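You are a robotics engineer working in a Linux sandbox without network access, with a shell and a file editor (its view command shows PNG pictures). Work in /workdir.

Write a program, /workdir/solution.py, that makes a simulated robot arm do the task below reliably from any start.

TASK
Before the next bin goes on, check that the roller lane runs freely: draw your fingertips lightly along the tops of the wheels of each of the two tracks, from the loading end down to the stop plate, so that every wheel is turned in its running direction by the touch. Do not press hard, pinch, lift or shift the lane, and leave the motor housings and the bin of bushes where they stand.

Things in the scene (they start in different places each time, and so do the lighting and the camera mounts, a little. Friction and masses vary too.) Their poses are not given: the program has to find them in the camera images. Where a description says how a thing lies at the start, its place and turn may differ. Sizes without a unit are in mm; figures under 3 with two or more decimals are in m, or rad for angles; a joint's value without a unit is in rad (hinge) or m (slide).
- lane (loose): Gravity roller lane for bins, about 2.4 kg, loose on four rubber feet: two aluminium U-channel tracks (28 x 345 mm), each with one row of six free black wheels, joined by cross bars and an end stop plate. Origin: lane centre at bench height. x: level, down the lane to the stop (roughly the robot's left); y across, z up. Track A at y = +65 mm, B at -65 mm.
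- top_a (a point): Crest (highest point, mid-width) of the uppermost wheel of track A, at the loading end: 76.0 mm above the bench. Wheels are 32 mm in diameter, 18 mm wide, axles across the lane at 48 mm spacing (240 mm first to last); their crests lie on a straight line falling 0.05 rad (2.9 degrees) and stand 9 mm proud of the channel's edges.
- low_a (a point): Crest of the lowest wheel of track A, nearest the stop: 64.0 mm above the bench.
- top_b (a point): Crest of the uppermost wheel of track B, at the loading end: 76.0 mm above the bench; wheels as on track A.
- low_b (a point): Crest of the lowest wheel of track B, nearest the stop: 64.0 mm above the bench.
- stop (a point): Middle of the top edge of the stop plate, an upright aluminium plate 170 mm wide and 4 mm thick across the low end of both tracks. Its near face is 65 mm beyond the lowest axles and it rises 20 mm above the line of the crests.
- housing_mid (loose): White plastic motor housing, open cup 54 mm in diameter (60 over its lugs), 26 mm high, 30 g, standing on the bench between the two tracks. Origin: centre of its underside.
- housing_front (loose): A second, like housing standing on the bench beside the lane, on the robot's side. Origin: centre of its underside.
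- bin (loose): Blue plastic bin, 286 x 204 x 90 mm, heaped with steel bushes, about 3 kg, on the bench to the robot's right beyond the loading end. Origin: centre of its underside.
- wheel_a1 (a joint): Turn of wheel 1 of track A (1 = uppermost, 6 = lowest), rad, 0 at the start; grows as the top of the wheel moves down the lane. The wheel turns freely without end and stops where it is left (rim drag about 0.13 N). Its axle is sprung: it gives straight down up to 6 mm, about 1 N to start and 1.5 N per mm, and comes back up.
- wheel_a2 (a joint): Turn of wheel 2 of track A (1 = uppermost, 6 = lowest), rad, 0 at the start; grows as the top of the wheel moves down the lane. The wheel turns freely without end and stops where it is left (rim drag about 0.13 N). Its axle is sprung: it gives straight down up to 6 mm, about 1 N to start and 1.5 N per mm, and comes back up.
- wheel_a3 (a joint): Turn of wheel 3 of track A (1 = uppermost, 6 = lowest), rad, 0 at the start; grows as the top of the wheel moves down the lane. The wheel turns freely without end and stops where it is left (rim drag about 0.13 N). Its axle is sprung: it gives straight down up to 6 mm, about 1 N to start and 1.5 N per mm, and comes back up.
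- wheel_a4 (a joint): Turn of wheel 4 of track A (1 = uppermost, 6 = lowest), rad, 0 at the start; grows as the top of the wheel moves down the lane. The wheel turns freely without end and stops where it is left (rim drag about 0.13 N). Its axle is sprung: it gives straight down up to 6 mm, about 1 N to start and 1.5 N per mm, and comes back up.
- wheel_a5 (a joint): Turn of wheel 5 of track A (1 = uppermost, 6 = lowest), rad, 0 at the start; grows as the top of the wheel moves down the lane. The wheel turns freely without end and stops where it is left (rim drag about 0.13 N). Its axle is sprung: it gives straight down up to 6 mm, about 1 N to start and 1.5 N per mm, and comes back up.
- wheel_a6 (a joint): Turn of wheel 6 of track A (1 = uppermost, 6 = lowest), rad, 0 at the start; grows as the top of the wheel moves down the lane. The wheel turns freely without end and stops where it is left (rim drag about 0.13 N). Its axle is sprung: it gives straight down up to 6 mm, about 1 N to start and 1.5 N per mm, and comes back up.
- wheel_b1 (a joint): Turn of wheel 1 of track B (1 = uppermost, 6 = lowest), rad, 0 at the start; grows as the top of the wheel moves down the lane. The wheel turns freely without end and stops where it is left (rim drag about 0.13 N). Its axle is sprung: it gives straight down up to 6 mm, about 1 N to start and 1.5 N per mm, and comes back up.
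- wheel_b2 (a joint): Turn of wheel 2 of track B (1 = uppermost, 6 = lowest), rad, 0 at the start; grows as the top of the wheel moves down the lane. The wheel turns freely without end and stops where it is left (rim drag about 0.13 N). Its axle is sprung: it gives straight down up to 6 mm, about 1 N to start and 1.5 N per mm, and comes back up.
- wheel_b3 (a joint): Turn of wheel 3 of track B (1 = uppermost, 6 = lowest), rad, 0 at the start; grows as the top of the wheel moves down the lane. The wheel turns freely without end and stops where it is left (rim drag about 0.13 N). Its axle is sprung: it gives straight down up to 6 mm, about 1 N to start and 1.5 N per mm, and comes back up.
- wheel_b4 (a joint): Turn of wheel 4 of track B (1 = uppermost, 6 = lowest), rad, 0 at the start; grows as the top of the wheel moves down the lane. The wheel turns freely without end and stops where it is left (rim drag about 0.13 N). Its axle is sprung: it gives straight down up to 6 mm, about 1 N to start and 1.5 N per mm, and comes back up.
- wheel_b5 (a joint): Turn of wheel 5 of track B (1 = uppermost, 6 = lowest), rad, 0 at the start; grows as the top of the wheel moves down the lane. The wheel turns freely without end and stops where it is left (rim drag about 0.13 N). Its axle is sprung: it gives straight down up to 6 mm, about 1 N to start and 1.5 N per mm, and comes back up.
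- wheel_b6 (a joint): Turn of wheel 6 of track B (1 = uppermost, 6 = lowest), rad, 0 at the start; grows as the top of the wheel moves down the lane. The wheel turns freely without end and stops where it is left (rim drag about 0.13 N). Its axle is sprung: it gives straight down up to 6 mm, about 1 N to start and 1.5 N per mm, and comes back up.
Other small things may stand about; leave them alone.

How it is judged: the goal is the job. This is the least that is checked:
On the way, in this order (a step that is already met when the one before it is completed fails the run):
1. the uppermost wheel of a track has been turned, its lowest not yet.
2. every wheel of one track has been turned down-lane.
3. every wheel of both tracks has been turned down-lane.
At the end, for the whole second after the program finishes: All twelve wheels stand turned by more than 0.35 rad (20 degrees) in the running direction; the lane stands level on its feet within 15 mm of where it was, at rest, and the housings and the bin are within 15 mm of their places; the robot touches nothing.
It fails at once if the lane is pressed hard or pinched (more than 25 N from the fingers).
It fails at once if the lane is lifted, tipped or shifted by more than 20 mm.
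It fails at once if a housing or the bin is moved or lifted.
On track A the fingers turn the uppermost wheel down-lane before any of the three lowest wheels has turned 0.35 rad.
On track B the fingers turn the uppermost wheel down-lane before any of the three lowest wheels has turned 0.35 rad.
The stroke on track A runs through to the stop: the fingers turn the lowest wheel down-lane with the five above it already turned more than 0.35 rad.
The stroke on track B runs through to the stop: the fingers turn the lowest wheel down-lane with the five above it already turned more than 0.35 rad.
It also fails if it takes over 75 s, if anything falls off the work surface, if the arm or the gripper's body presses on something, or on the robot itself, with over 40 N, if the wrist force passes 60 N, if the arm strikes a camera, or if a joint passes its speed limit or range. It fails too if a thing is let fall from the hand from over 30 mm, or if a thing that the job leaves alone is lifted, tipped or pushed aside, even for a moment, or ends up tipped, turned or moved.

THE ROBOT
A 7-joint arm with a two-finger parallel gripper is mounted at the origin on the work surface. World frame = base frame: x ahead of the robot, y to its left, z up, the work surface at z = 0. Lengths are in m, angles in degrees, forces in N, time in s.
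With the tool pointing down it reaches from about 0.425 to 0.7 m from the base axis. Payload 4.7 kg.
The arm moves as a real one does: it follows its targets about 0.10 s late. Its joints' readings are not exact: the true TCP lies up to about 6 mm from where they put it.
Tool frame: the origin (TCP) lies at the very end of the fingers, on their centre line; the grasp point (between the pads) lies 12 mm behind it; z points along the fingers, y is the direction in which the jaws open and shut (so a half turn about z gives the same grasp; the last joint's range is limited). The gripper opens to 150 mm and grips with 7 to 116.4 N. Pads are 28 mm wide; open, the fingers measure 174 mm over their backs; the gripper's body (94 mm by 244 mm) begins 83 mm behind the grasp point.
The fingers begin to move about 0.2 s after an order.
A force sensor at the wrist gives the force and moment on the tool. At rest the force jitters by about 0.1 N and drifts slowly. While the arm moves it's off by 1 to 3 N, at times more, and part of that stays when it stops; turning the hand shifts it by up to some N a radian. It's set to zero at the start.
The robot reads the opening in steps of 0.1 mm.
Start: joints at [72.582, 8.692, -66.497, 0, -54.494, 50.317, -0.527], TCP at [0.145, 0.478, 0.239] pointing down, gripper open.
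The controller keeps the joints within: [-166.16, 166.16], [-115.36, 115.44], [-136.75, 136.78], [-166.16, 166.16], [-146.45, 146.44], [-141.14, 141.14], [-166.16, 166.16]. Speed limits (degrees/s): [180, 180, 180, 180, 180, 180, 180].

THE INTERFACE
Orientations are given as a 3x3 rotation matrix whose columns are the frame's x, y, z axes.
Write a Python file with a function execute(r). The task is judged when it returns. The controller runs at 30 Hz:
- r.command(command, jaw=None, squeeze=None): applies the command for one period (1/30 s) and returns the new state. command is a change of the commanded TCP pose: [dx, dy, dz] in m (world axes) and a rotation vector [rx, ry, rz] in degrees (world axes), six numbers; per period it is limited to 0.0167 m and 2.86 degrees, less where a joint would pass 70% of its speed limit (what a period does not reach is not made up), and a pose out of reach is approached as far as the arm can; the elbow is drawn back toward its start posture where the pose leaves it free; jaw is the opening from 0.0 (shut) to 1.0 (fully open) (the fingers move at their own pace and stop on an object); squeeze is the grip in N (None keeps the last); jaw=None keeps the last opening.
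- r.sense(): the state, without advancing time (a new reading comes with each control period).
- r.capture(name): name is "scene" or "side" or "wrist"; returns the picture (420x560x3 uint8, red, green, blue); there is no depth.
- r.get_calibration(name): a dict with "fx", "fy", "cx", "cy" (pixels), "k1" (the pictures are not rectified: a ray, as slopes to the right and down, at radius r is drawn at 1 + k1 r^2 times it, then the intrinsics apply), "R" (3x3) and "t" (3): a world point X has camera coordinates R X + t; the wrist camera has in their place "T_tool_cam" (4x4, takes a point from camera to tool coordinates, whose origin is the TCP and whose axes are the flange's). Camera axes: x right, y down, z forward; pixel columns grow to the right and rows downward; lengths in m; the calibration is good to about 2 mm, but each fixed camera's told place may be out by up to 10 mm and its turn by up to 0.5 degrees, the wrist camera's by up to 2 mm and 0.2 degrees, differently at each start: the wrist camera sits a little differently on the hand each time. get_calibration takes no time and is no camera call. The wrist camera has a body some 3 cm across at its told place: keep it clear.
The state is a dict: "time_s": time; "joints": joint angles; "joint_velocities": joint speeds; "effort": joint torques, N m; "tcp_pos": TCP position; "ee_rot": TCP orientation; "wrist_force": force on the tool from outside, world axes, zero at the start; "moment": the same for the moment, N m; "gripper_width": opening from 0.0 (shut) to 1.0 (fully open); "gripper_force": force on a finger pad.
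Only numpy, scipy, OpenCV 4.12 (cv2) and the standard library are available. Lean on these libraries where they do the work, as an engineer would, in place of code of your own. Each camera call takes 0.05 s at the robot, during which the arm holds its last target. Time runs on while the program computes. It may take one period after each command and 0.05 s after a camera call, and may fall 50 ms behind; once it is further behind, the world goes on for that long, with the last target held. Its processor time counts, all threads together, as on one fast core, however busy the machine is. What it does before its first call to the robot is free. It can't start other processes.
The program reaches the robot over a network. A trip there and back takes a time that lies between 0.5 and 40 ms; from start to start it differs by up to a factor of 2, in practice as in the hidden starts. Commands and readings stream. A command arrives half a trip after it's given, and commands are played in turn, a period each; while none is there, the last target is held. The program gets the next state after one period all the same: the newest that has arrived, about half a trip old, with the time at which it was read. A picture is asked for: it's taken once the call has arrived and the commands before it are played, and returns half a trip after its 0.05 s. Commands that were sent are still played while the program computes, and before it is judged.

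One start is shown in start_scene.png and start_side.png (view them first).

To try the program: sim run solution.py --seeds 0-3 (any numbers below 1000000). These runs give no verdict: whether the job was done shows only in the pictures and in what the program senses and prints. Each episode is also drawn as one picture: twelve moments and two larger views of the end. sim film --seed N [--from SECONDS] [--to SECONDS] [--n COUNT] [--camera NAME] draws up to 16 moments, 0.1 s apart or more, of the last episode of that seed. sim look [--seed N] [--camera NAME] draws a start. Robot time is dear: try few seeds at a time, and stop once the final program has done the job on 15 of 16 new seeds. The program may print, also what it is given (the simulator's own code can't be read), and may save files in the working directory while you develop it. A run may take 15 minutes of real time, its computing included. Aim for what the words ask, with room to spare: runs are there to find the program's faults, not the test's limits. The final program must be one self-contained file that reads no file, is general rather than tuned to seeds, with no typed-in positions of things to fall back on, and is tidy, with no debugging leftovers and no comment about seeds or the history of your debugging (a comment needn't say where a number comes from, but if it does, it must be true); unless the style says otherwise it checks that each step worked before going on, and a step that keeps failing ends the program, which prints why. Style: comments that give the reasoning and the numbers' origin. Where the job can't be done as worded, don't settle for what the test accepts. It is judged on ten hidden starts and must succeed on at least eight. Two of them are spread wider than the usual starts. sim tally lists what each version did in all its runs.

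View /workdir/start_scene.png

View /workdir/start_side.png

```bash
cd /workdir; ls -la; sim --help; sim run --help; sim look --help; sim film --help; nproc
```

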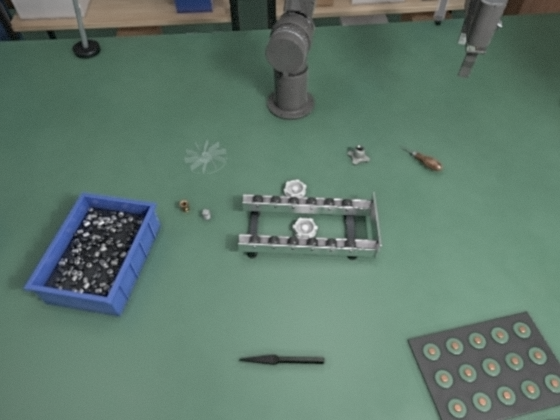

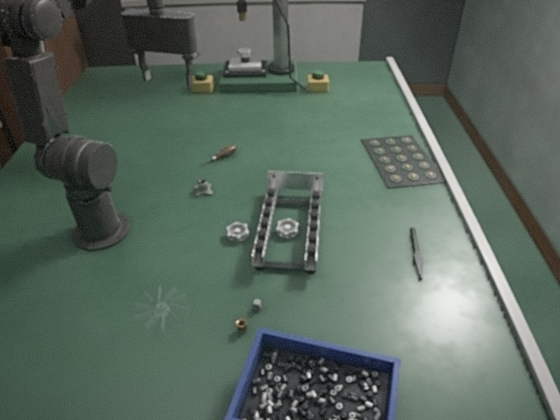

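```text
total 624
drwxr-xr-x  3 agent agent   4096 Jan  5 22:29 .
drwxr-xr-x 23 root  root    4096 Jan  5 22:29 ..
drwxr-xr-x  2 agent agent   4096 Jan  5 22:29 pics
-rw-r--r--  1 agent agent 290516 Jan  1  1970 start_scene.png
-rw-r--r--  1 agent agent 333918 Jan  1  1970 start_side.png
usage: sim [-h] {run,look,film,tally} ...

positional arguments:
  {run,look,film,tally}

options:
  -h, --help            show this help message and exit
usage: sim run [-h] [--seeds SEEDS] [--film] program

positional arguments:
  program

options:
  -h, --help     show this help message and exit
  --seeds SEEDS
  --film
usage: sim look [-h] [--seed SEED] [--camera CAMERA]

options:
  -h, --help       show this help message and exit
  --seed SEED
  --camera CAMERA
usage: sim film [-h] [--seed SEED] [--from START] [--to STOP] [--n N]
                [--camera CAMERA]

options:
  -h, --help       show this help message and exit
  --seed SEED
  --from START
  --to STOP
  --n N
  --camera CAMERA
4
```

```bash
cd /workdir; mkdir -p dev; cat > dev/p0.py <<'E'
import numpy as np, cv2, pickle, time
def execute(r):
    np.set_printoptions(precision=4,suppress=True)
    d={}
    for n in ("scene","side","wrist"):
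        c=r.get_calibration(n); print(n,c); d[n]=(r.capture(n),c)
    print(r.sense()); d['s']=r.sense()
    pickle.dump(d,open('/workdir/dev/start_%d.pkl'%(time.time()*1000),'wb'))
E
sim run dev/p0.py --seeds 0; ls dev pics; for s in 1 2 3 4 5 6; do sim look --seed $s --camera scene; done;  sim look --seed 0 --camera wrist
```

```text
seed 0: ran (1.57 s)
  peaks (forces smoothed over 0.04 s; joint_speed as a share of its limit): {'wrist_N': 0.11, 'joint_speed': 0.0}
  printed:
    scene {'fx': 447.74161041522325, 'fy': 447.74161041522325, 'cx': 283.83151984894744, 'cy': 207.3604091278017, 'k1': 0.02959399927935584, 'R': array([[ 0.0456,  0.9989,  0.008 ],
           [ 0.7885, -0.0311, -0.6143],
           [-0.6133,  0.0343, -0.7891]]), 't': array([ 0.0524, -0.3437,  1.5618])}
    side {'fx': 444.4432160852477, 'fy': 444.4432160852477, 'cx': 274.68820533274055, 'cy': 219.16840037227564, 'k1': -0.08208755280262002, 'R': array([[ 0.9994,  0.0345,  0.0041],
           [ 0.0256, -0.6516, -0.7581],
           [-0.0235,  0.7578, -0.6521]]), 't': array([-0.503 , -0.015 ,  1.2662])}
    wrist {'fx': 342.7783531860515, 'fy': 342.7783531860515, 'cx': 275.8285620371487, 'cy': 212.4426252390274, 'k1': 0.014794922070800577, 'T_tool_cam': array([[ 0.0003,  0.9658,  0.2594, -0.0847],
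           [-1.    , -0.    ,  0.0012,  0.0009],
           [ 0.0012, -0.2594,  0.9658, -0.2012],
           [ 0.    ,  0.    ,  0.    ,  1.    ]])}
    {'time_s': 0.25, 'joints': array([ 72.5398,   9.0698, -66.5015,   0.2546, -54.7899,  50.5165,
            -0.5352]), 'joint_velocities': array([ 0.0485,  0.0999,  0.0173,  0.0214, -0.008 , -0.0211, -0.0151]), 'effort': array([  0.0035, -28.5069,  34.6115,  -0.8883,   2.9181,   0.0681,
             0.0038]), 'tcp_pos': array([0.1427, 0.4755, 0.2347]), 'ee_rot': array([[-0.29  , -0.957 , -0.0087],
           [-0.9569,  0.2901, -0.0133],
           [ 0.0153,  0.0044, -0.9999]]), 'wrist_force': array([-0.087 , -0.094 , -0.0424]), 'moment': array([0.0015, 0.0071, 0.0058]), 'gripper_force': 0.0, 'gripper_width': 0.9997999466524407}
1 run
dev:
p0.py
start_1799188273207.pkl

pics:
picture: /workdir/pics/look_1.png
picture: /workdir/pics/look_2.png
picture: /workdir/pics/look_3.png
picture: /workdir/pics/look_4.png
picture: /workdir/pics/look_5.png
picture: /workdir/pics/look_6.png
picture: /workdir/pics/look_7.png
```

```bash
cd /workdir; python3 -c "
import cv2,numpy as np
I=[cv2.imread(f'pics/look_{i}.png') for i in range(1,8)];print([i.shape for i in I])
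cv2.imwrite('dev/m.png',np.vstack([np.hstack(I[:3]),np.hstack(I[3:6])]))"
```

View /workdir/dev/m.png

View /workdir/pics/look_7.png

```text
[(420, 560, 3), (420, 560, 3), (420, 560, 3), (420, 560, 3), (420, 560, 3), (420, 560, 3), (420, 560, 3)]
```

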